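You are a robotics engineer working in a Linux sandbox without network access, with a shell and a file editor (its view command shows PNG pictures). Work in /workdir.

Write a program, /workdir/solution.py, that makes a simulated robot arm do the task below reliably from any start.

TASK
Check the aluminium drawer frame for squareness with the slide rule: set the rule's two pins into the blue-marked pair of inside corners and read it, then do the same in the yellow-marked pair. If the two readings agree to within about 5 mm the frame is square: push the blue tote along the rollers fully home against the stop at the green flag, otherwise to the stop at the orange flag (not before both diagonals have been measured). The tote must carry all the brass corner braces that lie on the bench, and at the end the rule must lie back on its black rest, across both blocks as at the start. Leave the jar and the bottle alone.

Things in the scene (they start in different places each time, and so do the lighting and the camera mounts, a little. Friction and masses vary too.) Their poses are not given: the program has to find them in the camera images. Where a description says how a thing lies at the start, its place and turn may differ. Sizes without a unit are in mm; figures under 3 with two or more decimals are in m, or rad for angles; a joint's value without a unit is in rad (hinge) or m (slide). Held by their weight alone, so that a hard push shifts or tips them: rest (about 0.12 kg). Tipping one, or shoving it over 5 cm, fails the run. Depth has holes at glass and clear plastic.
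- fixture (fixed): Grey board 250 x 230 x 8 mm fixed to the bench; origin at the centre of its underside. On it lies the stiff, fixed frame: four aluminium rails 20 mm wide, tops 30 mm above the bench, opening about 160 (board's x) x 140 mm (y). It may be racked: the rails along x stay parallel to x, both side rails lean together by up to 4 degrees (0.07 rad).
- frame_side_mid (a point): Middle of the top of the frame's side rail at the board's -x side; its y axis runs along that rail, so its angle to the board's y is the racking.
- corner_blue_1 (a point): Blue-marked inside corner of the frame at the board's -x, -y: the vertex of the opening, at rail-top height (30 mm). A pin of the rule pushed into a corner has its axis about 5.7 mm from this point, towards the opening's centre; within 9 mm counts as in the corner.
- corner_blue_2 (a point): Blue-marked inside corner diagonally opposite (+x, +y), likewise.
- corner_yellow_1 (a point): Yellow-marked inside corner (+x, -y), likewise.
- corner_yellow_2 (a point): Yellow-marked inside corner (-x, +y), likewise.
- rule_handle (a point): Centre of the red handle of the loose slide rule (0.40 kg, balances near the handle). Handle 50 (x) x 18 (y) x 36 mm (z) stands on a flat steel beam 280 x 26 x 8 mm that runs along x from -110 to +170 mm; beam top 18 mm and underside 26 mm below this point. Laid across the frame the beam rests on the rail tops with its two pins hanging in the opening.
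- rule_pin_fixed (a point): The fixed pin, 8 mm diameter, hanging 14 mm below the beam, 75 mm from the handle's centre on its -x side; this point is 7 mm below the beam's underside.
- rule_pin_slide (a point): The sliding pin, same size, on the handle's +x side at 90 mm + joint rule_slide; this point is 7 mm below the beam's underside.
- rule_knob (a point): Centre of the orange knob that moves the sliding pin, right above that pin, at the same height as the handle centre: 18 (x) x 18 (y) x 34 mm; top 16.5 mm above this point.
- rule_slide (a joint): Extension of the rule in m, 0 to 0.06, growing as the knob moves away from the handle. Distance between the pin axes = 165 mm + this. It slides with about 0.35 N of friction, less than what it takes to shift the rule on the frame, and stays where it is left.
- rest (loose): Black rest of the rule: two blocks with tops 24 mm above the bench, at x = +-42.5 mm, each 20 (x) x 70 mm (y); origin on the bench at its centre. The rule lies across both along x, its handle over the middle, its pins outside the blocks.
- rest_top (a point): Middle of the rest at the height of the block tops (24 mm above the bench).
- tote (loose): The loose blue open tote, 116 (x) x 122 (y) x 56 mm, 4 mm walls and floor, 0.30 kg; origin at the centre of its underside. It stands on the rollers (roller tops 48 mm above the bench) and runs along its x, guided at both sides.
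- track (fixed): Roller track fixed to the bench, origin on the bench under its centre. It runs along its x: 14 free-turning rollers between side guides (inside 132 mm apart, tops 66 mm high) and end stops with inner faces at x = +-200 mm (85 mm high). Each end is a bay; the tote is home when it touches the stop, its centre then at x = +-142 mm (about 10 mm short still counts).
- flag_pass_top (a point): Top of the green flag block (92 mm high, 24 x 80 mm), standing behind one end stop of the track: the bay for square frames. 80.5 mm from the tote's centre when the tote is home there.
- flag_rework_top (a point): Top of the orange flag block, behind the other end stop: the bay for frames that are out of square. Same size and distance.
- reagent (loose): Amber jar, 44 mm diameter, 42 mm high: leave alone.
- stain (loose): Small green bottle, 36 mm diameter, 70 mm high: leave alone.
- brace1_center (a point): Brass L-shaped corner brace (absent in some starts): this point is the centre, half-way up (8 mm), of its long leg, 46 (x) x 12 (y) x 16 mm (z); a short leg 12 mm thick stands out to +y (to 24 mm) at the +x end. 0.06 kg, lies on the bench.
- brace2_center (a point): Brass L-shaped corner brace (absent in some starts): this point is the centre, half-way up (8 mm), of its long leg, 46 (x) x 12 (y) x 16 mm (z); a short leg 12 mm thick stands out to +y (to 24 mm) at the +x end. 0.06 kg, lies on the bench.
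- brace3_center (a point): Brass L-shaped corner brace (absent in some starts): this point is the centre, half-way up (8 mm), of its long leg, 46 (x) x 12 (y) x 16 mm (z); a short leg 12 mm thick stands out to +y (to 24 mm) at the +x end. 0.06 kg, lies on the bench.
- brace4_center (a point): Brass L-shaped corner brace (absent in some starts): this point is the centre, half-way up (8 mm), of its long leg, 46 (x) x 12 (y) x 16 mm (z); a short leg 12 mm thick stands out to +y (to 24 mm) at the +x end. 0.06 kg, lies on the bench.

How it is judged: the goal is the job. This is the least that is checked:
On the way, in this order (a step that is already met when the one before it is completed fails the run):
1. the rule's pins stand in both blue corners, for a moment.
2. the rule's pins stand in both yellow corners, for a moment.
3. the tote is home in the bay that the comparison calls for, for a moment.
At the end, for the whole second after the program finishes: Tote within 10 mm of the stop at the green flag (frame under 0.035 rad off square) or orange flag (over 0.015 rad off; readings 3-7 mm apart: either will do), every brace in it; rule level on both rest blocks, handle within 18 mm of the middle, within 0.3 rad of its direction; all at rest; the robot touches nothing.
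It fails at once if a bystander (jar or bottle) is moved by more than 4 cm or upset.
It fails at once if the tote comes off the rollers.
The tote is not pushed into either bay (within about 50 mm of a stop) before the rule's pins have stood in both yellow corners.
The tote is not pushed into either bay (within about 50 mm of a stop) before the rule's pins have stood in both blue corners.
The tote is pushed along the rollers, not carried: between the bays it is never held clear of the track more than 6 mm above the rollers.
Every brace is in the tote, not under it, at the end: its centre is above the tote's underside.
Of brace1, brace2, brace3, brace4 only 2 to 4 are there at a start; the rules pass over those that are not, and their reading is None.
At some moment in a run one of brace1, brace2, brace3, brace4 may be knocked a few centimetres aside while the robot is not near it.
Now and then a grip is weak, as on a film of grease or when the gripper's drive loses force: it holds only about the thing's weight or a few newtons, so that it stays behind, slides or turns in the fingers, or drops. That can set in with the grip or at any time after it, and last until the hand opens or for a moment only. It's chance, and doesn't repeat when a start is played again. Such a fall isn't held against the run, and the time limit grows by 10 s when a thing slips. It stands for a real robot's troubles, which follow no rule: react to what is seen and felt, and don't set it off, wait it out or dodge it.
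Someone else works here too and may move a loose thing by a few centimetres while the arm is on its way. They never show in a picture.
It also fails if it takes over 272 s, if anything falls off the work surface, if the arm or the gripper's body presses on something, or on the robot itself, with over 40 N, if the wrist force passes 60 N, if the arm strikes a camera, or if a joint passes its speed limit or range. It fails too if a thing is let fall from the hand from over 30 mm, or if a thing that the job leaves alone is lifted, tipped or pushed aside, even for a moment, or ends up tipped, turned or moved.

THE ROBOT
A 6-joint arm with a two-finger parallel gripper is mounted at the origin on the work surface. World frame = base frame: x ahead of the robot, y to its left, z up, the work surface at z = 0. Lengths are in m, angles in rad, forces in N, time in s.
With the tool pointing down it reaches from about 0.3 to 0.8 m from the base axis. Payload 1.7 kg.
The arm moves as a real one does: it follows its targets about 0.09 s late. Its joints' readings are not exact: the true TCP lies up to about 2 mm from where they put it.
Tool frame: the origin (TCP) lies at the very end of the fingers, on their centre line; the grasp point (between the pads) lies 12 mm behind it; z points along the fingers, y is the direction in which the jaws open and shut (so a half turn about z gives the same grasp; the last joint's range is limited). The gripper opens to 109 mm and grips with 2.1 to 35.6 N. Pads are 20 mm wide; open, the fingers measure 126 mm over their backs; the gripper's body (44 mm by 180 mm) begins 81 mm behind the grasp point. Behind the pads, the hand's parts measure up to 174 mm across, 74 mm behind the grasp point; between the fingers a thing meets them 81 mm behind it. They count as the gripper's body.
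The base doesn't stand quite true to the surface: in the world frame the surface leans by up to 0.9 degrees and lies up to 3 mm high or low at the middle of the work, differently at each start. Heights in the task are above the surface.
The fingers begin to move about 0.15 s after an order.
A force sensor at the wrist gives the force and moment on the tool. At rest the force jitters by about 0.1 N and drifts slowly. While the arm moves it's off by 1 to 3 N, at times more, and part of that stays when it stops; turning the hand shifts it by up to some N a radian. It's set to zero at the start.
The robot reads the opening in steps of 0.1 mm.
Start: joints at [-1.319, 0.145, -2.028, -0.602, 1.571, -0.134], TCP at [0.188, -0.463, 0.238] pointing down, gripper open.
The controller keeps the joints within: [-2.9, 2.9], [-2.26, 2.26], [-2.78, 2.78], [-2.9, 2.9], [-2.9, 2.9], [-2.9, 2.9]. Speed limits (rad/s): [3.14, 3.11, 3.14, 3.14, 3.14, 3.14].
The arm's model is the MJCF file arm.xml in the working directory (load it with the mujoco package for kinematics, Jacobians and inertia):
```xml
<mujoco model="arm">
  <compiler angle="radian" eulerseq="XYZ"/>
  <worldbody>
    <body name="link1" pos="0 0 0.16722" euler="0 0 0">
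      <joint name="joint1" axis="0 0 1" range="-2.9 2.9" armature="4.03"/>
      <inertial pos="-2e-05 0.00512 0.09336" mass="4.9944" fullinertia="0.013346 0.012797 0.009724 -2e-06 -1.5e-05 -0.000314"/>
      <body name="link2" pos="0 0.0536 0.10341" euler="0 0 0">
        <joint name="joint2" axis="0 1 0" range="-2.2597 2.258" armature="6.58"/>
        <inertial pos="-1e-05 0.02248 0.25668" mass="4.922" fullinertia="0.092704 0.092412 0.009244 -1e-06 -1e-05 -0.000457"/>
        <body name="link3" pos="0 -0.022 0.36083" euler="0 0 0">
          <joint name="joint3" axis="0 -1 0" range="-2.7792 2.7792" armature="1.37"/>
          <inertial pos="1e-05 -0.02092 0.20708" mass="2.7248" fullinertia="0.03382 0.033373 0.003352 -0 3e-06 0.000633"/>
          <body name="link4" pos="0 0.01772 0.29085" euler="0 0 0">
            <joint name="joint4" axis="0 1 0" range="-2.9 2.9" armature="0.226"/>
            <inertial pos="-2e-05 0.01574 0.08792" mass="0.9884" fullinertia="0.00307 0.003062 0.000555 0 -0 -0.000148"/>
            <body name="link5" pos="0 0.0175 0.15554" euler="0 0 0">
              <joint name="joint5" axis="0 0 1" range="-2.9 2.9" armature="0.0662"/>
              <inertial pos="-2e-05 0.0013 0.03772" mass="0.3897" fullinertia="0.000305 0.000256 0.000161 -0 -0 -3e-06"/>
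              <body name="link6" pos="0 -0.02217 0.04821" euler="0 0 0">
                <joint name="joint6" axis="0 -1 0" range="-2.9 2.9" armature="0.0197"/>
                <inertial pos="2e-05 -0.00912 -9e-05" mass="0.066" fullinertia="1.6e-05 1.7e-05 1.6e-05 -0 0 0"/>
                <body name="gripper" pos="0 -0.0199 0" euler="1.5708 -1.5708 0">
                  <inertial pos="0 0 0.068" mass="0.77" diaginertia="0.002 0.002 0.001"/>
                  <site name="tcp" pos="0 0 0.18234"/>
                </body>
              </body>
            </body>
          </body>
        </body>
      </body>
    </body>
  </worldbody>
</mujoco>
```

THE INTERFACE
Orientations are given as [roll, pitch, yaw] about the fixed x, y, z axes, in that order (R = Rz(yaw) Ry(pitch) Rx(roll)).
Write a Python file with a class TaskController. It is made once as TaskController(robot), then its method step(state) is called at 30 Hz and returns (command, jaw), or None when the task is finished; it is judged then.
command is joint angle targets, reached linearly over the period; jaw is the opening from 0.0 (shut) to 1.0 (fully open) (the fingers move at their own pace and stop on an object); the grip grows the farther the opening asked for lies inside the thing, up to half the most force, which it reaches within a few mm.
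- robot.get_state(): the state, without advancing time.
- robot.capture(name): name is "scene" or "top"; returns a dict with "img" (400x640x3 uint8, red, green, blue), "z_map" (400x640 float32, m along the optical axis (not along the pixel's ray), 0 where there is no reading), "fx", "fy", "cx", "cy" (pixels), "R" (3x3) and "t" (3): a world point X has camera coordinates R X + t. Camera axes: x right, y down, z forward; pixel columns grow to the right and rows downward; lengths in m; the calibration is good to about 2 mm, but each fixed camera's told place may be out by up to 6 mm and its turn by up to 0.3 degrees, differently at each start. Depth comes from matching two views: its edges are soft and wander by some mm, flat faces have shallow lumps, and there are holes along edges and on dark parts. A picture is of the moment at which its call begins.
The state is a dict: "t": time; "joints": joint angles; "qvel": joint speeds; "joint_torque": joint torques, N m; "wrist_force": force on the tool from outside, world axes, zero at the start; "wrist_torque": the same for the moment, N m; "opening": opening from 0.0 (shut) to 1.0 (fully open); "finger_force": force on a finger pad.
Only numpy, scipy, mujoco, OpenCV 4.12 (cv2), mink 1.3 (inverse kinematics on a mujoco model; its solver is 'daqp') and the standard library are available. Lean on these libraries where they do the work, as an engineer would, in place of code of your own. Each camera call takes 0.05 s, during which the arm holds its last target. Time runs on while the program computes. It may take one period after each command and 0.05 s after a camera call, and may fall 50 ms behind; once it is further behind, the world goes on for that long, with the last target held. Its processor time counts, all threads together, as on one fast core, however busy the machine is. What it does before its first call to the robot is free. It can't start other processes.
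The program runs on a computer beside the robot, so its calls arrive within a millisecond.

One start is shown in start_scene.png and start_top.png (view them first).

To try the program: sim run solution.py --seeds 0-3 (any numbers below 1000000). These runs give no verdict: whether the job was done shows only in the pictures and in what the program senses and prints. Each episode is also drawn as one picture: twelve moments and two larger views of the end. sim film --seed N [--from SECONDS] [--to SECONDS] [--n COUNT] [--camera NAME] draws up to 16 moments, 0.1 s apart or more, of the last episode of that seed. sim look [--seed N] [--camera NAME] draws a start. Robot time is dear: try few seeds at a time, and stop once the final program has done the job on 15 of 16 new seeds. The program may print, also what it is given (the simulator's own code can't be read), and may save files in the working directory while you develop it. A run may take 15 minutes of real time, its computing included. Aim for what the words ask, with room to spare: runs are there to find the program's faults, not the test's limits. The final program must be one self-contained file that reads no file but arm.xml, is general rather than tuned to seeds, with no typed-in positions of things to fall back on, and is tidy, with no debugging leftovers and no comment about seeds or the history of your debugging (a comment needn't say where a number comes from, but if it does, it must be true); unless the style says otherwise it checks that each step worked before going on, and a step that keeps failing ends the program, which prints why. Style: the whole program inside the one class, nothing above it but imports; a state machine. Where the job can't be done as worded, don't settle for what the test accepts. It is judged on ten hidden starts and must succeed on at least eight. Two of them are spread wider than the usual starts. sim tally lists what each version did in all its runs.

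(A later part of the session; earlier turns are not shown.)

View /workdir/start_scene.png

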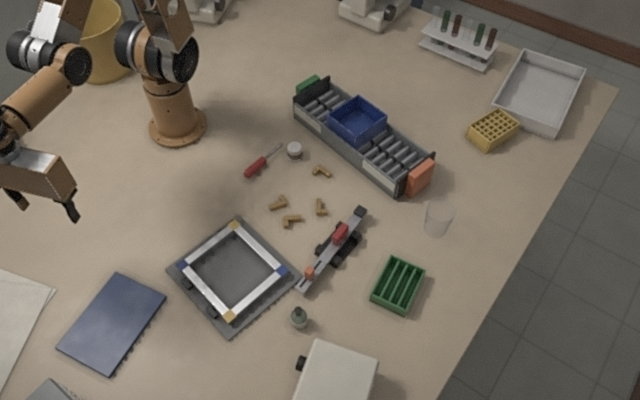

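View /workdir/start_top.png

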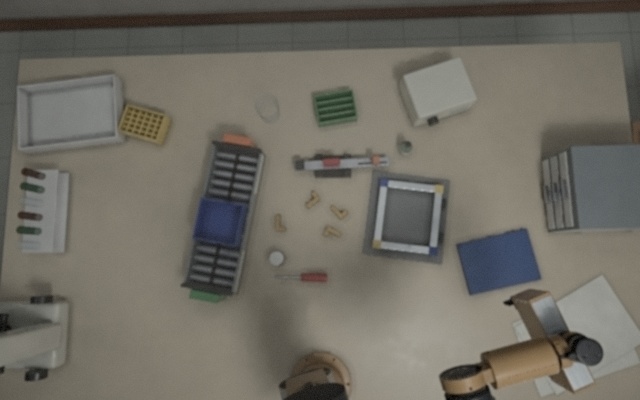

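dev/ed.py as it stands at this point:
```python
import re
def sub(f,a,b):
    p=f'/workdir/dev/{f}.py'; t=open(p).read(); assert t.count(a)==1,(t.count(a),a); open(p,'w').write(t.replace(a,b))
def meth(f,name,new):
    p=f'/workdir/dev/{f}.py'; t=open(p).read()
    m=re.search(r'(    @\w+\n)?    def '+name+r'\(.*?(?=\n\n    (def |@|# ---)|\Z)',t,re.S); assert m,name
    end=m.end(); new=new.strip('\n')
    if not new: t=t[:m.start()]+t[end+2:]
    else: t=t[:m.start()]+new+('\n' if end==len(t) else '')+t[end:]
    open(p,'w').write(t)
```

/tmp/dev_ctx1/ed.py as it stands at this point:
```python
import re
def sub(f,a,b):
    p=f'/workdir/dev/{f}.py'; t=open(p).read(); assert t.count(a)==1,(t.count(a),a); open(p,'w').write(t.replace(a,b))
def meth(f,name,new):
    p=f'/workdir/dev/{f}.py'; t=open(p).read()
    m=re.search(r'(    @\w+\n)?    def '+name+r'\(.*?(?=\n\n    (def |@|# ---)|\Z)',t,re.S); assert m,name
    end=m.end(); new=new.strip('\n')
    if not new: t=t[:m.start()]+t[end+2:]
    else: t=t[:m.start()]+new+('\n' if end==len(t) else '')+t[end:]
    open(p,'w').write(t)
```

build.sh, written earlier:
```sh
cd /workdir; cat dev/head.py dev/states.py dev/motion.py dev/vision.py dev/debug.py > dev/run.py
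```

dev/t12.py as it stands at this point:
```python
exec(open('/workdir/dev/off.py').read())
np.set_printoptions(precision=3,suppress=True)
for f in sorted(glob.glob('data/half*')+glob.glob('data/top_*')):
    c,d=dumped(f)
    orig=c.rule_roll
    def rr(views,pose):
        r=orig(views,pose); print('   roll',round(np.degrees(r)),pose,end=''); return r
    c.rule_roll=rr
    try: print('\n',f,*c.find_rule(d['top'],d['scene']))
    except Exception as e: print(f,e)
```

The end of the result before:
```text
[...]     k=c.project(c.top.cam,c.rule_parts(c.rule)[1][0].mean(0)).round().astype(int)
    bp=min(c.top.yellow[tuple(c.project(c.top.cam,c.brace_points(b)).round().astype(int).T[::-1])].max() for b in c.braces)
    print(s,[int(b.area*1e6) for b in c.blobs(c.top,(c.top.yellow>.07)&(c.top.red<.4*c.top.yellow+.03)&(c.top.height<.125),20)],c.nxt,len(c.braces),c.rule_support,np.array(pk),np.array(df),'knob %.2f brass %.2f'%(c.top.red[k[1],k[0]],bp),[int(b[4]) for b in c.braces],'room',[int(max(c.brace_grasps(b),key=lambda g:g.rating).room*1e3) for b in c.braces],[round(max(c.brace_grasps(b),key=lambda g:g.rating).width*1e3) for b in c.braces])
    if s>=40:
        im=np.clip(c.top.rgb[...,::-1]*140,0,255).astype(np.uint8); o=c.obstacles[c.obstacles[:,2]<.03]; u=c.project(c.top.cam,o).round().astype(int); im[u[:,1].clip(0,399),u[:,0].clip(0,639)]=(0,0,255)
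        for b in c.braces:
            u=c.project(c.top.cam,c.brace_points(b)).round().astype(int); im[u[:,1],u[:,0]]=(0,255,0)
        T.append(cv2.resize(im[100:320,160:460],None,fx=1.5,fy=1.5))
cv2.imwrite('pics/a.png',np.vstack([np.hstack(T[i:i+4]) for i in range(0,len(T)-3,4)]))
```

```bash
cd /workdir && sh dev/build.sh && python dev/t8.py 2>&1 | awk '{print}' | grep -oE "^[0-9]+ FAIL.*|(load_brace|shorten|move_rule|right_rule) [0-9] [0-9.None]+" | sort | uniq -c; python - <<'E'
import ast,re
t=open('/workdir/solution.py').read()
tree=ast.parse(t); print([type(n).__name__ for n in tree.body])
cls=tree.body[-1]
for n in cls.body:
    names=[n.name] if isinstance(n,(ast.FunctionDef,ast.ClassDef)) else [x.id for tg in getattr(n,'targets',[]) for x in ast.walk(tg) if isinstance(x,ast.Name)]
    for nm in names:
        if not nm.startswith(('state_','__')) and not re.search(r'self\.'+nm+r'\b',t): print('unused',nm)
    if isinstance(n,ast.FunctionDef):
        st={x.id for x in ast.walk(n) if isinstance(x,ast.Name) and isinstance(x.ctx,ast.Store)}|{a.arg for a in n.args.args}
        ld={x.id for x in ast.walk(n) if isinstance(x,ast.Name) and isinstance(x.ctx,ast.Load)}
        if st-ld-{'_','self'}: print(n.name,'unused locals',st-ld-{'_','self'})
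for a in set(re.findall(r'self\.(\w+)',t)):
    if len(re.findall(r'self\.'+a+r'\b',t))==1 and not re.search(r'def '+a+r'\b|'+a+r'[, ].*=',t.replace('self.'+a,'')): print('once',a)
print(max(map(len,t.splitlines())), sum(len(l)>120 for l in t.splitlines()))
E
grep -nE "seed|debug|note|dump" solution.py; sed -n 100,420p solution.py
```

```text
     20 load_brace 2 0.024
     15 load_brace 3 0.024
     21 load_brace 4 0.024
['Import', 'ImportFrom', 'Import', 'Import', 'Import', 'ImportFrom', 'ImportFrom', 'ImportFrom', 'ImportFrom', 'ClassDef']
unused step
127 11
        if self.tries[attempt] > self.MAX_TRIES * (3 if state in ("withdraw", "inspect") else 1):
            self.say(f"giving up: {state} has not brought the job on after {self.tries[attempt] - 1} tries")
            self.state = "done"

    def say(self, text):
        print(f"[{self.sensed['t']:5.1f} s] {text}")

    # ------------------------------------------------------------------ states: looking and deciding

    def state_survey(self):
        """Find the bench plane, the frame and the track, and bring the two cameras to agree."""
        yield
        normal = sum(self.mount_camera(name) for name in ("top", "scene"))
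        self.bench_rot = Rotation.align_vectors([normal], [self.UP])[0].as_matrix()
        views = [self.view(name) for name in ("top", "scene")]
        first, second = (self.find_marks(view) for view in views)
        second = second[cKDTree(second).query(first)[1]]
        self.marks = (first + second) / 2
        for view, seen in zip(views, (first, second)):
            self.shift_camera(view.cam, seen, self.marks)
        return "calibrate"

    def state_calibrate(self):
        """Tie the cameras to the arm by feeling two rails of the frame and the board inside it."""
        ring, centre = self.marks[[0, 2, 1, 3]], self.marks.mean(axis=0)
        rails = sorted(((ring[i - 1], ring[i]) for i in range(4)), key=lambda r: np.linalg.norm(r[0] + r[1]))
        normals, offsets = [], []
        self.set_jaws(0.054)
        for start, end in rails[:2]:
            middle = (start + end) / 2
            rot = self.down(self.handy(self.bearing(end - start), (middle, 0)))
            if not normals:
                yield from self.travel(np.r_[middle[:2], 0.10], rot)
            yield from self.move(middle + 0.018 * self.UP, rot)
            if not (yield from self.move(middle - 0.011 * self.UP, speed=0.05, limit=10)):
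                raise self.Retry("the fingers did not pass the rail")
            normals.append(rot[:2, 1])
            offsets.append((yield from self.feel_rail(rot[:, 1])) + (self.tcp - middle) @ rot[:, 1])
            yield from self.work_jaws(0.054)
            yield from self.move(middle + 0.018 * self.UP)
        self.set_jaws(0.02)
        yield from self.move(centre + 0.018 * self.UP)
        yield from self.move(np.r_[centre[:2], self.BOARD_TOP + 0.009])
        yield from self.settle()
        contact = yield from self.creep(-self.UP, 0.02, (yield from self.zero_force()), 2.0)
        if contact is None:
            raise self.Retry("the board was not felt")
        shift = np.r_[np.linalg.solve(normals, offsets), contact[2] - self.BOARD_TOP]
        self.bench_origin += self.bench_rot @ shift
        self.calibrated = True
        return "withdraw"

    def feel_rail(self, across):
        """Close slowly on a rail; the opening at which a finger meets it tells how far along `across` it lies."""
        self.set_jaws(0.044)
        yield from self.settle()
        unloaded = yield from self.zero_force()
        for gap in np.arange(0.044, 0.012, -0.012 * self.DT):
            self.set_jaws(gap)
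            yield
            push = (self.force - unloaded) @ across
            if abs(push) > 2 or self.sensed["finger_force"] > 2:
                return np.sign(push) * (self.gap - self.RAIL_WIDTH) / 2
        raise self.Retry("the rail was not felt")

    def state_withdraw(self):
        """Take the hand out of the cameras' way."""
        if self.marks is None:
            return "survey"
        if self.sensed["finger_force"] > 1:
            yield from self.work_jaws(self.gap + 0.012)
        yield from self.rise()
        if not self.calibrated:
            return "calibrate"
        yaw = self.handy(self.bearing(self.PARK), (self.PARK, 0))
        yield from self.travel(self.PARK, self.down(yaw))
        yield from self.wait(0.1)
        return "inspect"

    def state_inspect(self):
        """Look at everything and choose what is to be done next."""
        yield
        top, scene = self.top, self.scene = self.view("top"), self.view("scene", 1)
        if self.track is None:
            green, orange = self.find_flags(top)
            self.track = SimpleNamespace(centre=(green + orange) / 2 * (1, 1, 0),
                                         rot=self.turn(self.bearing(green - orange)))
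        self.tote = self.find_tote(top)
        self.rule, self.rule_support = self.find_rule(top, scene)
        self.braces = self.find_braces(top, scene)
        self.obstacles = self.find_obstacles(top)
        yield
        self.grasp = max((g for pose in self.braces for g in self.brace_grasps(pose)), key=lambda g: g.rating, default=None)
        if abs(self.rule[5]) > self.FALLEN:
            return "right_rule"
        # A brace that is hemmed in waits until the rule has been measured with and is out of the way.
        if self.grasp and (self.grasp.room > 0 or len(self.readings) == 2):
            return "load_brace"
        if len(self.readings) < 2:
            if self.rule_is_laid():
                return "measure"
            return "shorten" if self.rule[6] > self.SHORT and self.rule_support else "move_rule"
        if not self.rule_is_home():
            return "move_rule"
        if self.TOTE_HOME - (self.tote - self.track.centre) @ self.bay() > 0.007:
            return "push_tote"
        self.say("done: braces loaded, rule on its rest, tote home")
        return "done"

    def next_colour(self):
        return "yellow" if "blue" in self.readings else "blue"

    def seats(self, colour):
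        """Where the fixed and the sliding pin stand when pushed into a pair of corners."""
        own, others = (self.marks[:2], self.marks[2:])[::1 if colour == "blue" else -1]
        seats = []
        for mark in own:
            u, v = ((other - mark) / np.linalg.norm(other - mark) for other in others)
            seats.append(mark + (u + v) * (self.RAIL_WIDTH / 2 + self.PIN_RADIUS) / abs(np.cross(u, v)[2]))
        return sorted(seats, key=lambda seat: seat @ self.heading(self.rest[2]))

    def rule_is_laid(self):
        """Whether the rule was set down on the diagonal that is due and is seen to lie there."""
        if self.laid_on != self.next_colour() or self.rule_support != self.RAIL_TOP:
            return False
        near, far = self.seats(self.laid_on)
        pins = self.rule[:3] + np.outer((self.PIN_X, self.KNOB_X + self.rule[6]), self.heading(self.rule[3]))
        local = (pins - near) @ self.turn(self.bearing(far - near))
        return abs(local[:, 1]).max() < 0.005 and local[0, 0] > -0.003

    def rule_is_home(self):
        """Find the rest and tell whether the rule lies level across the middle of it."""
        rest = self.find_rest([self.top, self.scene], self.rule)
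        if rest is None:
            raise self.Retry("the rest is not in sight")
        self.rest = rest
        return (self.rule_support == self.REST_TOP and np.linalg.norm(self.rule[:2] - rest[:2]) < 0.011
                and abs(self.wrap(self.rule[3] - rest[2])) < 0.18)

    def bay(self):
        """Direction along the track towards the bay that the two readings call for."""
        square = abs(self.readings["blue"] - self.readings["yellow"]) <= self.SQUARE_WITHIN
        return self.track.rot[:, 0] * (1 if square else -1)

    def displacement(self, before, now, colour, part, axes):
        """How far a part is seen to have moved along `axes` between two views, or None if it is hidden.

        A part that has left its place altogether counts as 5 cm off."""
        def shifted(shift):
            return [[box + shift for box in part]]

        first = self.fit([before], [getattr(before, colour)], shifted, np.zeros(3), 1e-3 * axes)
        second = self.fit([now], [getattr(now, colour)], shifted, first.pose, 1e-3 * axes)
        if second.sight < 0.5:
            return None
        return np.linalg.norm(second.pose - first.pose) if second.strength > 0.35 * first.strength else 0.05

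    def confirm(self, what, colour, parts):
        """Make sure, from the side, that a thing still lies where it did at the last inspection."""
        yield from self.settle(0.002)
        now = self.view("scene", 1)
        moved = [self.displacement(self.scene, now, colour, part, 1 - self.UP) or 0 for part in parts]
        yield
        place = parts[0][0].mean(axis=0)
        # An alarm that a new inspection has already shown to be false is not raised again.
        if max(moved) > 0.009 and np.linalg.norm(place - self.last_alarm) > 0.004:
            self.last_alarm = place
            raise self.Retry(f"the {what} has been moved")

    def reach_for(self, what, colour, parts, grasp, rot, gap, above, doubt=0.0):
        """Bring the open hand to `grasp`, checking on the way and again `above` it that the thing is still there.

        The last `doubt` of the way is felt out slowly."""
        self.set_jaws(gap)
        yield from self.travel(grasp + max(self.TRAVEL_Z - grasp[2], above) * self.UP, rot)
        yield from self.confirm(what, colour, parts)
        if not (yield from self.move(grasp + above * self.UP, limit=15)):
            raise self.Retry(f"something is in the way of the {what}")
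        yield from self.confirm(what, colour, parts)
        if not (yield from self.move(grasp + doubt * self.UP, speed=0.04, limit=8)):
            raise self.Retry(f"the fingers ran into something at the {what}")
        if doubt:
            yield from self.settle()
            if (yield from self.creep(-self.UP, doubt, (yield from self.zero_force()), 2.5)) is not None:
                yield from self.move(self.target + 0.002 * self.UP)
        yield from self.settle()

    # ------------------------------------------------------------------ states: the braces

    @staticmethod
    def distance_to_rectangle(local, half_x, half_y):
        outside = abs(local[:, :2]) - (half_x, half_y)
        return np.hypot(*np.maximum(outside, 0).T) + np.minimum(outside.max(axis=1), 0)

    def brace_grasps(self, pose):
        """The ways to grip a brace, rated by the room for fingers and hand, then by how squarely they hold it."""
        shape = self.brace_points(pose)
        centre = shape.mean(axis=0)
        pts = self.obstacles[np.linalg.norm(self.obstacles[:, :2] - centre[:2], axis=1) < 0.14]
        pts = pts[(pts[:, 2] > pose[2] + 0.006) & ((pts[:, 2] > shape[:, 2].max() + 0.006)
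                                                   | (cKDTree(shape[:, :2]).query(pts[:, :2])[0] > 0.008))]
        pts = np.vstack([pts] + [self.brace_points(other) for other in self.braces if other is not pose])
        height = pts[:, 2] - pose[2]
        close = np.linalg.norm(pts[:, :2] - centre[:2], axis=1) < 0.08
        for step in range(12):
            yaw = pose[3] + step * np.pi / 12
            rot = self.turn(yaw)
            own = (shape - centre) @ rot
            low, middle, high = ((pts[keep] - centre) @ rot for keep in (close, close & (height > 0.025), height > 0.078))
            for x, slack in itertools.product(np.arange(own[:, 0].min() + 0.002, own[:, 0].max(), 0.004), (0.022, 0.012)):
                between = own[abs(own[:, 0] - x) < 0.013, 1]
                at, width = np.array([x, (between.max() + between.min()) / 2, 0]), np.ptp(between)
                gap = width + slack
                room = min(self.distance_to_rectangle(low - at, 0.010, gap / 2 + 0.009).min(initial=0.010),
                           self.distance_to_rectangle(middle - at, 0.013, gap / 2 + 0.016).min(initial=0.010),
                           self.distance_to_rectangle(high - at, 0.024, 0.092).min(initial=0.010))
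                handicap = 0.25 * abs(x) + 0.12 * width + (0.011 if step % 6 else 0) - 0.25 * slack
                yield SimpleNamespace(pose=pose, at=np.r_[(centre + rot @ at)[:2], pose[2] + 0.004], yaw=yaw,
                                      width=width, gap=gap, room=room, rating=room + min(room, 0.002) - handicap)

    def place_in_tote(self, grasp):
        """A free spot in the tote for the held brace: TCP offset from the tote, turn of the hand."""
        brass = self.top.pts[self.in_tote(self.top.pts, 0.004) & (self.top.blue < 0.12)]
        taken = cKDTree(brass[:, :2])
        tips = self.box(grasp.at, self.turn(grasp.yaw), 0, (0.020, grasp.width + 0.028, 0))
        shape = np.r_[self.brace_points(grasp.pose), tips] - grasp.at
        spots, shifts = [], np.arange(-0.032, 0.033, 0.004)
        for quarter in range(4):
            turn = self.wrap(self.bearing(self.track.rot[:, 0]) - grasp.yaw + quarter * np.pi / 2)
            if abs(turn) > 2.0:
                continue
            offsets = np.array([(x, y, 0) for x in shifts for y in shifts]) @ self.track.rot.T
            pts = self.tote + offsets[:, None] + shape @ self.turn(turn).T
            inside = self.in_tote(pts, 0.009).all(axis=1)
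            room = taken.query(pts[inside][..., :2])[0].min(axis=1)
            spots += [(min(r, 0.006) + 0.05 * abs(o @ self.track.rot).sum(), r, o, turn)
                      for r, o in zip(room, offsets[inside])]
        _, room, offset, turn = max(spots, key=lambda spot: spot[0])
        level = self.TOTE_FLOOR
        if room < 0.002:
            below = cKDTree((self.tote + offset + shape @ self.turn(turn).T)[:, :2]).query(brass[:, :2])[0] < 0.004
            level = max(level + 0.016, np.percentile(brass[below, 2], 80))
        return offset + (level + 0.007) * self.UP, turn

    def follow_tote(self):
        """Update the tote's place from the side; returns how far it has been moved since the inspection."""
        yield from self.settle(0.002)
        before = self.fit_tote([self.scene], self.tote[:2])
        self.scene = self.view("scene", 1)
        guesses = before.pose + np.outer(np.arange(-0.06, 0.061, 0.02), self.track.rot[:2, 0])
        now = self.fit_tote([self.scene], guesses)
        shift = (now.pose - before.pose) @ self.track.rot[:2, 0]
        yield
        shift = shift if abs(shift) > 0.005 else 0.0
        self.tote = self.tote + shift * self.track.rot[:, 0]
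        return shift

    def state_load_brace(self):
        """Carry the brace that is easiest to grip into the tote."""
        grasp = self.grasp
        if grasp.room < -0.005:
            raise self.Retry("there is no room for the fingers beside the brace")
        offset, turn = self.place_in_tote(grasp)
        yaw = self.handy(grasp.yaw, (grasp.at, 0), (self.tote, turn))
        above = self.brace_points(grasp.pose)[:, 2].max() + 0.010 - grasp.at[2]
        yield from self.reach_for("brace", "yellow", self.brace_parts(grasp.pose), grasp.at, self.down(yaw), grasp.gap, above)
        yield from self.work_jaws(0)
        if self.gap < 0.008:
            raise self.Retry("the jaws closed on nothing")
        if abs(self.gap - grasp.width) > 0.002:
            # It has turned between the fingers: keep well clear of the walls and of the other braces.
            offset = max(offset[2], self.TOTE_FLOOR + 0.025) * self.UP
        over = self.TOTE_RIM + 0.034
        yield from self.move(np.r_[grasp.at[:2], max(over, grasp.at[2] + 0.01)], speed=0.13, holding=0.005)
        yield from self.move(np.r_[(self.tote + offset)[:2], over], self.down(yaw + turn), holding=0.005)
        if (yield from self.follow_tote()):
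            yield from self.move(np.r_[(self.tote + offset)[:2], over], holding=0.005)
        yield from self.move(self.tote + offset + 0.022 * self.UP, speed=0.08, limit=8)
        if self.target[2] > self.tote[2] + offset[2] + 0.025:
            # Caught on the rim, or hanging askew: go in over the middle instead.
            yield from self.move(np.r_[self.target[:2], over + 0.01])
            yield from self.move(np.r_[self.tote[:2], over + 0.01])
            yield from self.move(np.r_[self.tote[:2], self.TOTE_FLOOR + 0.025], speed=0.02, limit=5)
        else:
            yield from self.move(self.tote + offset, speed=0.03, limit=5)
        if self.gap < 0.005:
            raise self.Retry("the brace slipped out of the fingers")
        yield from self.work_jaws(self.gap + 0.009)
        self.say(f"brace put in the tote, {len(self.braces) - 1} more seen outside it")
        return "withdraw"

    # ------------------------------------------------------------------ states: the rule

    def cage_knob(self, knob, yaw):
        """Stand the fingers before and behind the knob without gripping it, so that it is only pushed."""
        rot = self.down(self.handy(yaw + np.pi / 2, (knob, 0)))
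        grasp = knob - 0.011 * self.UP
        yield from self.reach_for("rule", "red", self.rule_parts(self.rule), grasp, rot, 0.040, 0.039)
        yield from self.work_jaws(self.KNOB_SIZE + 2 * self.KNOB_PLAY)

    def state_shorten(self):
        """Slide the knob in, so that the pins will fit inside the frame."""
        along = self.turn(*self.rule[3:6])[:, 0]
        yield from self.cage_knob(self.rule[:3] + (self.KNOB_X + self.rule[6]) * along, self.rule[3])
        yield from self.move(self.target - (self.rule[6] - 0.007 + self.KNOB_PLAY) * along, speed=0.04, limit=8)
        yield from self.settle()
        yield from self.work_jaws(0.036)
        return "withdraw"

    def press_knob(self, direction, unloaded, give=np.zeros(3)):
        """Push the knob again and again until it goes no further; returns its place along `direction`."""
        reached = -np.inf
        for _ in range(5):
            contact = yield from self.creep(direction, 0.016, unloaded, 5.0, give)
            if contact is None:
                break
            before, reached = reached, contact @ direction - (self.gap - self.KNOB_SIZE) / 2
            yield from self.move(self.target - 0.002 * direction)
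            yield from self.wait(0.25)
            if reached < before + 0.0003:
                return max(reached, before)
```

```bash
cd /workdir && awk 'length>120{print NR": "$0}' solution.py; sed -n 420,660p solution.py
```

```text
192:         self.grasp = max((g for pose in self.braces for g in self.brace_grasps(pose)), key=lambda g: g.rating, default=None)
308:             low, middle, high = ((pts[keep] - centre) @ rot for keep in (close, close & (height > 0.025), height > 0.078))
309:             for x, slack in itertools.product(np.arange(own[:, 0].min() + 0.002, own[:, 0].max(), 0.004), (0.022, 0.012)):
365:         yield from self.reach_for("brace", "yellow", self.brace_parts(grasp.pose), grasp.at, self.down(yaw), grasp.gap, above)
455:         return pts[self.distance_to_rectangle(local, 0.140, 0.030 if abs(self.rule[5]) > self.FALLEN else 0.013) > 0.016]
462:         sweep = np.array([self.rule[:3] + u * (goal - self.rule[:3]) + np.outer(beam, self.heading(self.rule[3] + u * turn))
621:             room = min(self.headroom(grasp, take), self.headroom(grasp + 0.07 * self.UP, stand), self.headroom(goal, put))
702:         return self.solve(pos, rot, [bearing, 0.3, -2.0, -0.73, np.pi / 2, self.wrap(bearing - self.bearing(rot[:, 0]))])
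742:         return min(at[2] - size - self.obstacles[np.linalg.norm(self.obstacles[:, :2] - at[:2], axis=1) < size + 0.02, 2]
1120:             return [[self.box(np.r_[pose[:2], 0], self.turn(pose[2]), (0, 0, 0.002), (0.105, 0.070, 0.004))] + blocks(pose)[0]]
1197:             local = np.vstack([(v.pts[v.clear & (v.height > 0.008)] - pose[:3]) @ self.turn(*pose[3:6]) for v in (top, scene)])
                return max(reached, before)
        yield from self.work_jaws(0.036)
        raise self.Retry("the pin did not settle in its corner")

    def state_measure(self):
        """Read a diagonal: the knob's travel from zero, with the fixed pin in one corner, to the other corner."""
        colour, self.laid_on = self.laid_on, None
        near, far = self.seats(colour)
        span, yaw = np.linalg.norm(far - near), self.bearing(far - near)
        along, base = self.heading(yaw), self.KNOB_X - self.PIN_X
        start = near + self.HANDLE_RISE * self.UP
        knob = self.rule[:3] + (self.KNOB_X + self.rule[6]) * along
        yield from self.cage_knob(start + ((knob - start) @ along) * along, yaw)
        unloaded = yield from self.zero_force()
        start[2] = self.target[2]
        yield from self.move(start + (base + 0.004 - self.KNOB_PLAY) * along, speed=0.02, limit=10)
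        zero = -(yield from self.press_knob(-along, unloaded))
        yield from self.move(start + (span - 0.004 + self.KNOB_PLAY) * along, speed=0.03, limit=10)
        reading = base + (yield from self.press_knob(along, unloaded, np.cross(self.UP, along))) - zero
        yield from self.wait(0.6)
        yield from self.move(start + (base + 0.007 - self.KNOB_PLAY) * along, speed=0.04, limit=15)
        yield from self.settle()
        yield from self.work_jaws(0.036)
        if not -0.003 < reading - span < 0.0045:
            raise self.Retry(f"a reading of {1000 * reading:.1f} mm shows that the pins were not in the corners")
        self.readings[colour] = reading
        self.say(f"{colour} diagonal: {1000 * reading:.1f} mm between the pins")
        return "withdraw"

    def tall_things(self):
        """Points of what the rule could strike when carried low, leaving out the rule itself."""
        pts = self.obstacles[self.obstacles[:, 2] > 0.037]
        for place, radius in ((self.marks.mean(axis=0), 0.13), (self.rest, 0.065), (self.rule, 0.05)):
            pts = pts[np.linalg.norm(pts[:, :2] - place[:2], axis=1) > radius]
        local = (pts - self.rule[:3]) @ self.turn(self.rule[3]) - (0.030, 0, 0)
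        return pts[self.distance_to_rectangle(local, 0.140, 0.030 if abs(self.rule[5]) > self.FALLEN else 0.013) > 0.016]

    def plan_carry(self, goal, turn):
        """A low path for the rule around tall things: its bend, and the height for the pins to clear."""
        pts = self.tall_things()
        tree = cKDTree(pts[:, :2])
        s, beam = np.linspace(0, 1, 25), np.linspace(-0.100, 0.160, 27)
        sweep = np.array([self.rule[:3] + u * (goal - self.rule[:3]) + np.outer(beam, self.heading(self.rule[3] + u * turn))
                          for u in s])
        bends = [size * self.heading(yaw) for size in (0, 0.025, 0.05) for yaw in np.arange(8) * np.pi / 4]

        def swept(bend):
            return (sweep + (4 * s * (1 - s))[:, None, None] * bend)[..., :2].reshape(-1, 2)

        def rating(bend):
            return min(tree.query(swept(bend))[0].min(), 0.042) - 0.05 * np.linalg.norm(bend)

        bend = max(bends, key=rating)
        close = cKDTree(swept(bend)).query(pts[:, :2])[0] < 0.024
        return bend, (pts[close, 2] + 0.01).max(initial=self.RAIL_TOP)

    def knob_rise(self, view, pose):
        """How far above its place on a rule at `pose` the knob is seen."""
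        knob = self.rule_parts(pose)[1][0]
        found = self.fit([view], [view.red], lambda rise: [[knob + rise * self.UP]],
                         [[rise] for rise in (-0.02, -0.01, 0, 0.01, 0.02)], [1e-3])
        return found.pose[0] if found.sight > 0.4 else 0.0

    def rule_in_hand(self, flip, depth):
        """The pose that the rule, gripped `depth` below its handle's centre, has if it has not slipped."""
        pos, rot = self.tool_pose(self.sensed["joints"])
        return np.array([*pos[:2], pos[2] + depth, self.bearing((rot @ flip.T)[:, 0]), 0, 0, self.rule[6]])

    def set_rule_down(self, level, doubt):
        """Lower the rule until its weight is borne, with the TCP within `doubt` of the height `level`, and let go."""
        hanging = yield from self.zero_force()
        slow = min(self.target[2], level + doubt)
        if (yield from self.move(np.r_[self.target[:2], slow], speed=0.03, limit=9)):
            yield from self.creep(-self.UP, slow - level + doubt + 0.003, hanging, 4.0)
        yield from self.work_jaws(self.gap + 0.022)

    def feel_down(self):
        """Inch down until something bears the hand."""
        if (yield from self.creep(-self.UP, self.target[2] - 0.018, (yield from self.zero_force()), 4.5)) is None:
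            raise self.Retry("the rule was not felt below the fingers")

    def regrip_rule(self):
        """Stand a rule that has slid down on whatever is below it, upright between the fingers, and take it afresh."""
        yield from self.feel_down()
        yield from self.work_jaws(0.022)
        yield from self.feel_down()
        yield from self.move(self.target + 0.004 * self.UP)
        yield from self.work_jaws(0)

    def carry_rule(self, goal, rot, bend, sag):
        """Carry the rule level to above `goal`, halting at any jolt so that a slipped rule is not dragged.

        `sag()` tells how much too low it is seen to hang. Returns whether it had to be taken afresh."""
        start, height, afresh = self.target, self.target[2], False
        for _ in range(6):
            left = min(np.linalg.norm((goal - self.target)[:2]) / (np.linalg.norm((goal - start)[:2]) + 0.001), 1)
            felt = [self.force]
            for _ in self.move(np.r_[goal[:2], height], rot, speed=0.1, holding=0.01, bend=left ** 2 * bend):
                yield
                usual, caught = np.median(felt[-8:], axis=0), np.linalg.norm(self.force - felt[0]) > 14
                if caught or (self.force - usual)[2] > 2.4:
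                    break
                felt.append(self.force)
            else:
                return afresh
            self.command = self.sensed["joints"].copy()
            yield from self.wait(0.3)
            lighter = ((yield from self.zero_force()) - usual)[2]
            if self.gap < 0.01:
                raise self.Retry("the rule slipped out of the fingers")
            if caught or lighter > 2 or abs(sag()) > 0.006:
                self.say("the rule has slid down in the fingers or caught on something: taking it afresh")
                yield from self.regrip_rule()
                height, afresh = height + 0.012, True
                yield from self.move(np.r_[self.target[:2], height], speed=0.04, holding=0.01)
        raise self.Abort("the rule keeps slipping or catching on the way")

    def rule_goal(self):
        """Where the rule's handle is to go next, and the rule's direction there."""
        if len(self.readings) == 2:
            return np.r_[self.rest[:2], self.REST_TOP + self.HANDLE_RISE], self.rest[2]
        if self.rule[6] > self.SHORT:
            return self.place_across()
        near, far = self.seats(self.next_colour())
        yaw = self.bearing(far - near)
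        slack = np.linalg.norm(far - near) - (self.KNOB_X - self.PIN_X) - self.rule[6]
        return near + (min(slack / 2, 0.010) - self.PIN_X) * self.heading(yaw) + self.HANDLE_RISE * self.UP, yaw

    def place_across(self):
        """Handle's place and direction for the rule to lie across the frame's short way, at any extension.

        The fixed pin then hangs inside the frame and the sliding pin outside it."""
        side = min(self.marks[2:] - self.marks[0], key=np.linalg.norm)
        tall, places = cKDTree(self.tall_things()[:, :2]), []
        for yaw, aside in itertools.product((self.bearing(side), self.bearing(-side)), (0, -0.03, 0.03)):
            rot = self.turn(yaw)
            at = self.marks.mean(axis=0) + rot @ (0.019, aside, self.HANDLE_RISE)
            room = tall.query((at + np.outer(np.linspace(-0.11, 0.17, 29), rot[:, 0]))[:, :2])[0].min()
            places.append((min(room, 0.05) - 0.1 * abs(aside) - 0.008 * abs(self.wrap(yaw - self.rest[2])), at, yaw))
        return max(places, key=lambda place: place[0])[1:]

    def state_move_rule(self):
        """Carry the rule by its handle to the diagonal that is due or, after both, back to its rest."""
        self.laid_on, homeward = None, len(self.readings) == 2
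        goal, yaw = self.rule_goal()
        turn = self.wrap(yaw - self.rule[3])
        bend, clearance = self.plan_carry(goal, turn)
        axes = self.turn(*self.rule[3:6])
        flip = self.down(self.handy(self.rule[3], (self.rule[:3], 0), (goal, turn)) - self.rule[3])
        # Off its supports the rule's height is less certain: keep the fingertips further from the beam.
        doubt = 0.003 if self.rule_support else 0.009
        depth = self.HANDLE_GRIP + 0.003 - doubt
        grasp = self.rule[:3] - depth * axes[:, 2]
        bias = self.knob_rise(self.scene, self.rule)

        def seen_sag(view=None):
            return bias - self.knob_rise(view or self.view("scene", 1), self.rule_in_hand(flip, depth))

        yield from self.reach_for("rule", "red", self.rule_parts(self.rule), grasp, axes @ flip, 0.046, 0.044)
        yield from self.work_jaws(0)
        if not 0.016 < self.gap < 0.021:
            raise self.Retry("the handle is not between the fingers")
        height = max(clearance + 0.050 - depth, grasp[2] + 0.02)
        yield from self.move(np.r_[grasp[:2], height] + 0.002 * self.heading(self.rule[3]),
                             self.turn(self.rule[3]) @ flip, speed=0.04, holding=0.01)
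        yield from self.settle(0.001)
        sag = seen_sag()
        yield
        if abs(sag) > 0.007 + doubt / 2:
            yield from self.set_rule_down(grasp[2] + max(sag, 0), 0.004)
            raise self.Retry("the rule slipped in the fingers")
        if (yield from self.carry_rule(goal, self.turn(yaw) @ flip, bend, seen_sag)):
            depth, doubt = self.HANDLE_GRIP, 0.009
        yield from self.settle()
        view = self.view("scene", 1)
        sag = seen_sag(view)
        rest = self.find_rest([view], self.rule_in_hand(flip, depth)) if homeward else None
        yield
        if rest is not None and np.linalg.norm((rest - self.rest)[:2]) > 0.013:
            self.say("the rest has been moved")
            self.rest = rest
            yield from self.move(np.r_[rest[:2], self.target[2]], self.turn(rest[2]) @ flip, speed=0.08, holding=0.01)
            yield from self.settle()
        sag = sag if sag > 0.007 else 0
        yield from self.set_rule_down(goal[2] - depth + sag / 2, doubt + sag / 2)
        self.laid_on = None if homeward else self.next_colour()
        return "withdraw"

    def state_right_rule(self):
        """Take a fallen rule by the ends of its handle with the hand leaning, and stand it across the frame."""
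        yaw, pitch, roll = self.rule[3:6]
        goal, goal_yaw = self.place_across()
        turn = self.wrap(goal_yaw - yaw)
        grasp, swing, plans = self.rule[:3], roll - np.sign(roll) * 0.15, []
        # The swing is shared between the hand's lean when it takes the rule and when it sets it down.
        for share, side in itertools.product((0.15, 0.25, 0.35, 0.5, 0.6, 0.7), (-1, 1)):
            flip = self.down(side * np.pi / 2)
            take, stand, put = (self.turn(*angles) @ flip for angles in (
                (yaw, pitch, share * swing), (yaw, 0, (share - 1) * swing), (goal_yaw, 0, (share - 1) * swing)))
            last_joint = self.wrap(self.bearing(grasp) - yaw - side * np.pi / 2)
            strain = max(abs(last_joint), abs(last_joint + self.bearing(goal) - self.bearing(grasp) - turn))
            room = min(self.headroom(grasp, take), self.headroom(grasp + 0.07 * self.UP, stand), self.headroom(goal, put))
            plans.append((min(room, 0.03) - 0.01 * abs(share - 0.5) - (strain > 2.4), take, stand, put))
        rating, take, stand, put = max(plans, key=lambda plan: plan[0])
        if rating < 0:
            raise self.Abort("the fallen rule lies where the hand cannot take it")
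        bend, clearance = self.plan_carry(goal, turn)
        # Reach as far towards the beam as the leaning fingertips can, and as far down as they will go.
        upright = self.turn(yaw, pitch, roll)[:, 2]
        depth = 0.012 - 0.010 * np.linalg.norm(np.cross(upright, take[:, 2]))
        grasp = grasp - depth * upright - 0.005 * self.UP
        yield from self.reach_for("rule", "red", self.rule_parts(self.rule), grasp, take, 0.078, 0.045, 0.013)
        yield from self.work_jaws(0)
        if not 0.047 < self.gap < 0.054:
            raise self.Retry("the handle is not between the fingers")
        height = max(clearance + 0.054, grasp[2] + 0.045)
        yield from self.move(np.r_[grasp[:2], height], speed=0.06, holding=0.03)
        yield from self.move(np.r_[grasp[:2], height], stand, speed=0.12, holding=0.03)
        yield from self.move(np.r_[goal[:2], height], put, 0.12, None, 0.03, bend)
        yield from self.settle()
        yield from self.set_rule_down(goal[2] + 0.003 - depth, 0.010)
        return "withdraw"

    # ------------------------------------------------------------------ states: the tote

    def state_push_tote(self):
        """Push the tote's rear wall with the shut fingers until it stands against the stop."""
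        ahead = self.bay()
        self.say(f"readings {1000 * abs(self.readings['blue'] - self.readings['yellow']):.1f} mm apart: tote to the "
                 f"{'green' if ahead @ self.track.rot[:, 0] > 0 else 'orange'} flag")
        lead, level = self.TOTE_HALF + 0.010, 0.072

        def behind(height):
            along = (self.tote - self.track.centre) @ ahead
            return self.track.centre + (along - lead - 0.018) * ahead + height * self.UP

        self.set_jaws(0)
        yield from self.travel(behind(self.TRAVEL_Z), self.down(self.handy(self.bearing(ahead), (self.tote, 0))))
        yield from self.move(behind(self.TOTE_RIM + 0.012))
        if (yield from self.follow_tote()):
            yield from self.move(behind(self.TOTE_RIM + 0.012))
```

```bash
cd /workdir && python - <<'E'
import sys; sys.path.insert(0,'dev'); from ed import *
sub('states','Find the bench plane, the frame and the track, and bring','Find the bench plane and the frame, and bring')
sub('states','''        self.grasp = max((g for pose in self.braces for g in self.brace_grasps(pose)), key=lambda g: g.rating, default=None)
''','''        grasps = (grasp for pose in self.braces for grasp in self.brace_grasps(pose))
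        self.grasp = max(grasps, key=lambda grasp: grasp.rating, default=None)
''')
sub('states','''        close = np.linalg.norm(pts[:, :2] - centre[:2], axis=1) < 0.08
''','''        close = np.linalg.norm(pts[:, :2] - centre[:2], axis=1) < 0.08
        layers = close, close & (height > 0.025), height > 0.078
''')
sub('states','for keep in (close, close & (height > 0.025), height > 0.078))','for keep in layers)')
sub('states','''            for x, slack in itertools.product(np.arange(own[:, 0].min() + 0.002, own[:, 0].max(), 0.004), (0.022, 0.012)):
''','''            stations = np.arange(own[:, 0].min() + 0.002, own[:, 0].max(), 0.004)
            for x, slack in itertools.product(stations, (0.022, 0.012)):
''')
sub('states','''self.brace_parts(grasp.pose), grasp.at, self.down(yaw), grasp.gap, above)''','''self.brace_parts(grasp.pose),
                                  grasp.at, self.down(yaw), grasp.gap, above)''')
sub('states','''        return pts[self.distance_to_rectangle(local, 0.140, 0.030 if abs(self.rule[5]) > self.FALLEN else 0.013) > 0.016]
''','''        half_width = 0.030 if abs(self.rule[5]) > self.FALLEN else 0.013
        return pts[self.distance_to_rectangle(local, 0.140, half_width) > 0.016]
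''')
sub('states','''        sweep = np.array([self.rule[:3] + u * (goal - self.rule[:3]) + np.outer(beam, self.heading(self.rule[3] + u * turn))
                          for u in s])
''','''        start, first_yaw = self.rule[:3], self.rule[3]
        sweep = np.array([start + u * (goal - start) + np.outer(beam, self.heading(first_yaw + u * turn)) for u in s])
''')
sub('states','''            room = min(self.headroom(grasp, take), self.headroom(grasp + 0.07 * self.UP, stand), self.headroom(goal, put))
''','''            room = min(self.headroom(*pose) for pose in ((grasp, take), (grasp + 0.07 * self.UP, stand), (goal, put)))
''')
sub('states','''            yield from self.set_rule_down(grasp[2] + max(sag, 0), 0.004)
''','''            yield from self.set_rule_down(grasp[2] + max(sag, 0) / 2, 0.003 + max(sag, 0) / 2)
''')
meth('states','displacement','''
    def displacement(self, before, now, colour, part):
        """How far a part is seen to have moved over the bench between two views; 0 if it is hidden.

        A part that has left its place altogether counts as 5 cm off."""
        def shifted(shift):
            return [[box + shift for box in part]]

        first = self.fit([before], [getattr(before, colour)], shifted, np.zeros(3), [1e-3, 1e-3, 0])
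        second = self.fit([now], [getattr(now, colour)], shifted, first.pose, [1e-3, 1e-3, 0])
        if second.sight < 0.5:
            return 0.0
        return np.linalg.norm(second.pose - first.pose) if second.strength > 0.35 * first.strength else 0.05
''')
sub('states','colour, part, 1 - self.UP) or 0 for part','colour, part) for part')
sub('states',"put, 0.12, None, 0.03, bend)","put, speed=0.12, holding=0.03, bend=bend)")
sub('states','''"""Carry the rule by its handle to the diagonal that is due or, after both, back to its rest."""''','''"""Carry the rule by its handle to where it is needed next: onto the frame, or back to its rest."""''')
sub('motion','''        return self.solve(pos, rot, [bearing, 0.3, -2.0, -0.73, np.pi / 2, self.wrap(bearing - self.bearing(rot[:, 0]))])
''','''        last = self.wrap(bearing - self.bearing(rot[:, 0]))
        return self.solve(pos, rot, [bearing, 0.3, -2.0, -0.73, np.pi / 2, last])
''')
sub('motion','''        return min(at[2] - size - self.obstacles[np.linalg.norm(self.obstacles[:, :2] - at[:2], axis=1) < size + 0.02, 2]
                   .max(initial=0) for at, size in [(wrist, 0.06)] + [(at, 0.0) for at in body])
''','''
        def room(at, size):
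            below = np.linalg.norm(self.obstacles[:, :2] - at[:2], axis=1) < size + 0.02
            return at[2] - size - self.obstacles[below, 2].max(initial=0)

        return min(room(wrist, 0.06), *(room(at, 0.0) for at in body))
''')
sub('vision','''            return [[self.box(np.r_[pose[:2], 0], self.turn(pose[2]), (0, 0, 0.002), (0.105, 0.070, 0.004))] + blocks(pose)[0]]
''','''            plate = self.box(np.r_[pose[:2], 0], self.turn(pose[2]), (0, 0, 0.002), (0.105, 0.070, 0.004))
            return [[plate] + blocks(pose)[0]]
''')
sub('vision','''            local = np.vstack([(v.pts[v.clear & (v.height > 0.008)] - pose[:3]) @ self.turn(*pose[3:6]) for v in (top, scene)])
            x, y, z = (local + (0, 0, 0.018)).T
''','''            raised = np.vstack([view.pts[view.clear & (view.height > 0.008)] for view in (top, scene)])
            x, y, z = ((raised - pose[:3]) @ self.turn(*pose[3:6]) + (0, 0, 0.018)).T
''')
E
sh dev/build.sh; awk 'length>120' solution.py; python dev/t12.py | grep data; cat > dev/t13.py <<'E'
exec(open('/workdir/dev/off.py').read())
c=start(3); print(c.nxt,c.headroom(c.rule[:3],c.down(0)),c.place_across(),c.rule_goal(),c.displacement(c.scene,c.scene,'red',c.rule_parts(c.rule)[0]))
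for s in range(56):
    c=start(s); at,y=c.place_across(); t=cKDTree(c.tall_things()[:,:2]); print(s,round(y-c.rest[2],2),round(t.query((at+np.outer(np.linspace(-.11,.17,29),c.heading(y)))[:,:2])[0].min(),3),end=' | ')
E
python dev/t13.py
```

```text
 data/half_546_48.pkl [ 0.634 -0.099  0.021 -1.613 -0.019 -1.047  0.007] None
 data/top_549_29.pkl [ 0.554  0.015  0.019 -2.169 -0.045  1.396  0.009] None
 data/top_549_47.pkl [ 0.485 -0.241  0.056 -2.287  0.     0.     0.009] 0.03
 data/top_549_57.pkl [ 0.483 -0.241  0.056 -2.304  0.     0.     0.009] 0.03
 data/top_601_30.pkl [ 0.508 -0.183  0.06  -1.793 -0.085  0.     0.013] None
 data/top_601_46.pkl [ 0.514 -0.2    0.056 -2.572  0.     0.     0.012] 0.03
 data/top_613_30.pkl [ 0.513  0.032  0.016 -1.893 -0.008  1.571  0.001] None
 data/top_613_45.pkl [ 0.517 -0.249  0.064 -2.589  0.077  0.     0.002] None
 data/top_613_58.pkl [ 0.525 -0.262  0.056 -2.597  0.     0.     0.002] 0.03
load_brace 0.0709290647506714 (array([ 0.4708, -0.2699,  0.056 ]), np.float64(-1.5966261913538289)) (array([ 0.4708, -0.2699,  0.056 ]), np.float64(-1.5966261913538289)) 6.961752090430612e-05
0 -0.2 0.18 | 1 0.18 0.168 | 2 -0.09 0.193 | 3 -0.05 0.177 | 4 -0.21 0.097 | 5 -0.05 0.165 | 6 0.07 0.166 | 7 -0.14 0.186 | 8 0.29 0.192 | 9 0.33 0.15 | 10 -0.13 0.162 | 11 -0.35 0.172 | 12 -0.15 0.181 | 13 -0.15 0.149 | 14 0.15 0.156 | 15 -0.16 0.223 | 16 0.1 0.179 | 17 -0.06 0.193 | 18 -0.15 0.18 | 19 -0.14 0.176 | 20 -0.0 0.167 | 21 -0.3 0.156 | 22 0.15 0.188 | 23 -0.09 0.195 | 24 -0.09 0.171 | 25 -0.02 0.178 | 26 0.05 0.174 | 27 -0.02 0.208 | 28 -0.3 0.177 | 29 -0.13 0.189 | 30 0.04 0.155 | 31 -0.1 0.159 | 32 -0.12 0.158 | 33 0.04 0.181 | 34 0.01 0.183 | 35 -0.01 0.187 | 36 0.02 0.189 | 37 0.17 0.155 | 38 0.1 0.166 | 39 -0.09 0.184 | 40 -0.18 0.201 | 41 0.24 0.156 | 42 0.08 0.177 | 43 0.21 0.193 | 44 0.04 0.175 | 45 0.11 0.169 | 46 0.07 0.161 | 47 -0.09 0.159 | 48 0.07 0.161 | 49 0.1 0.163 | 50 0.2 0.164 | 51 0.01 0.163 | 52 -0.08 0.186 | 53 0.01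 0.183 | 54 -0.04 0.167 | 55 0.05 0.199 |
```

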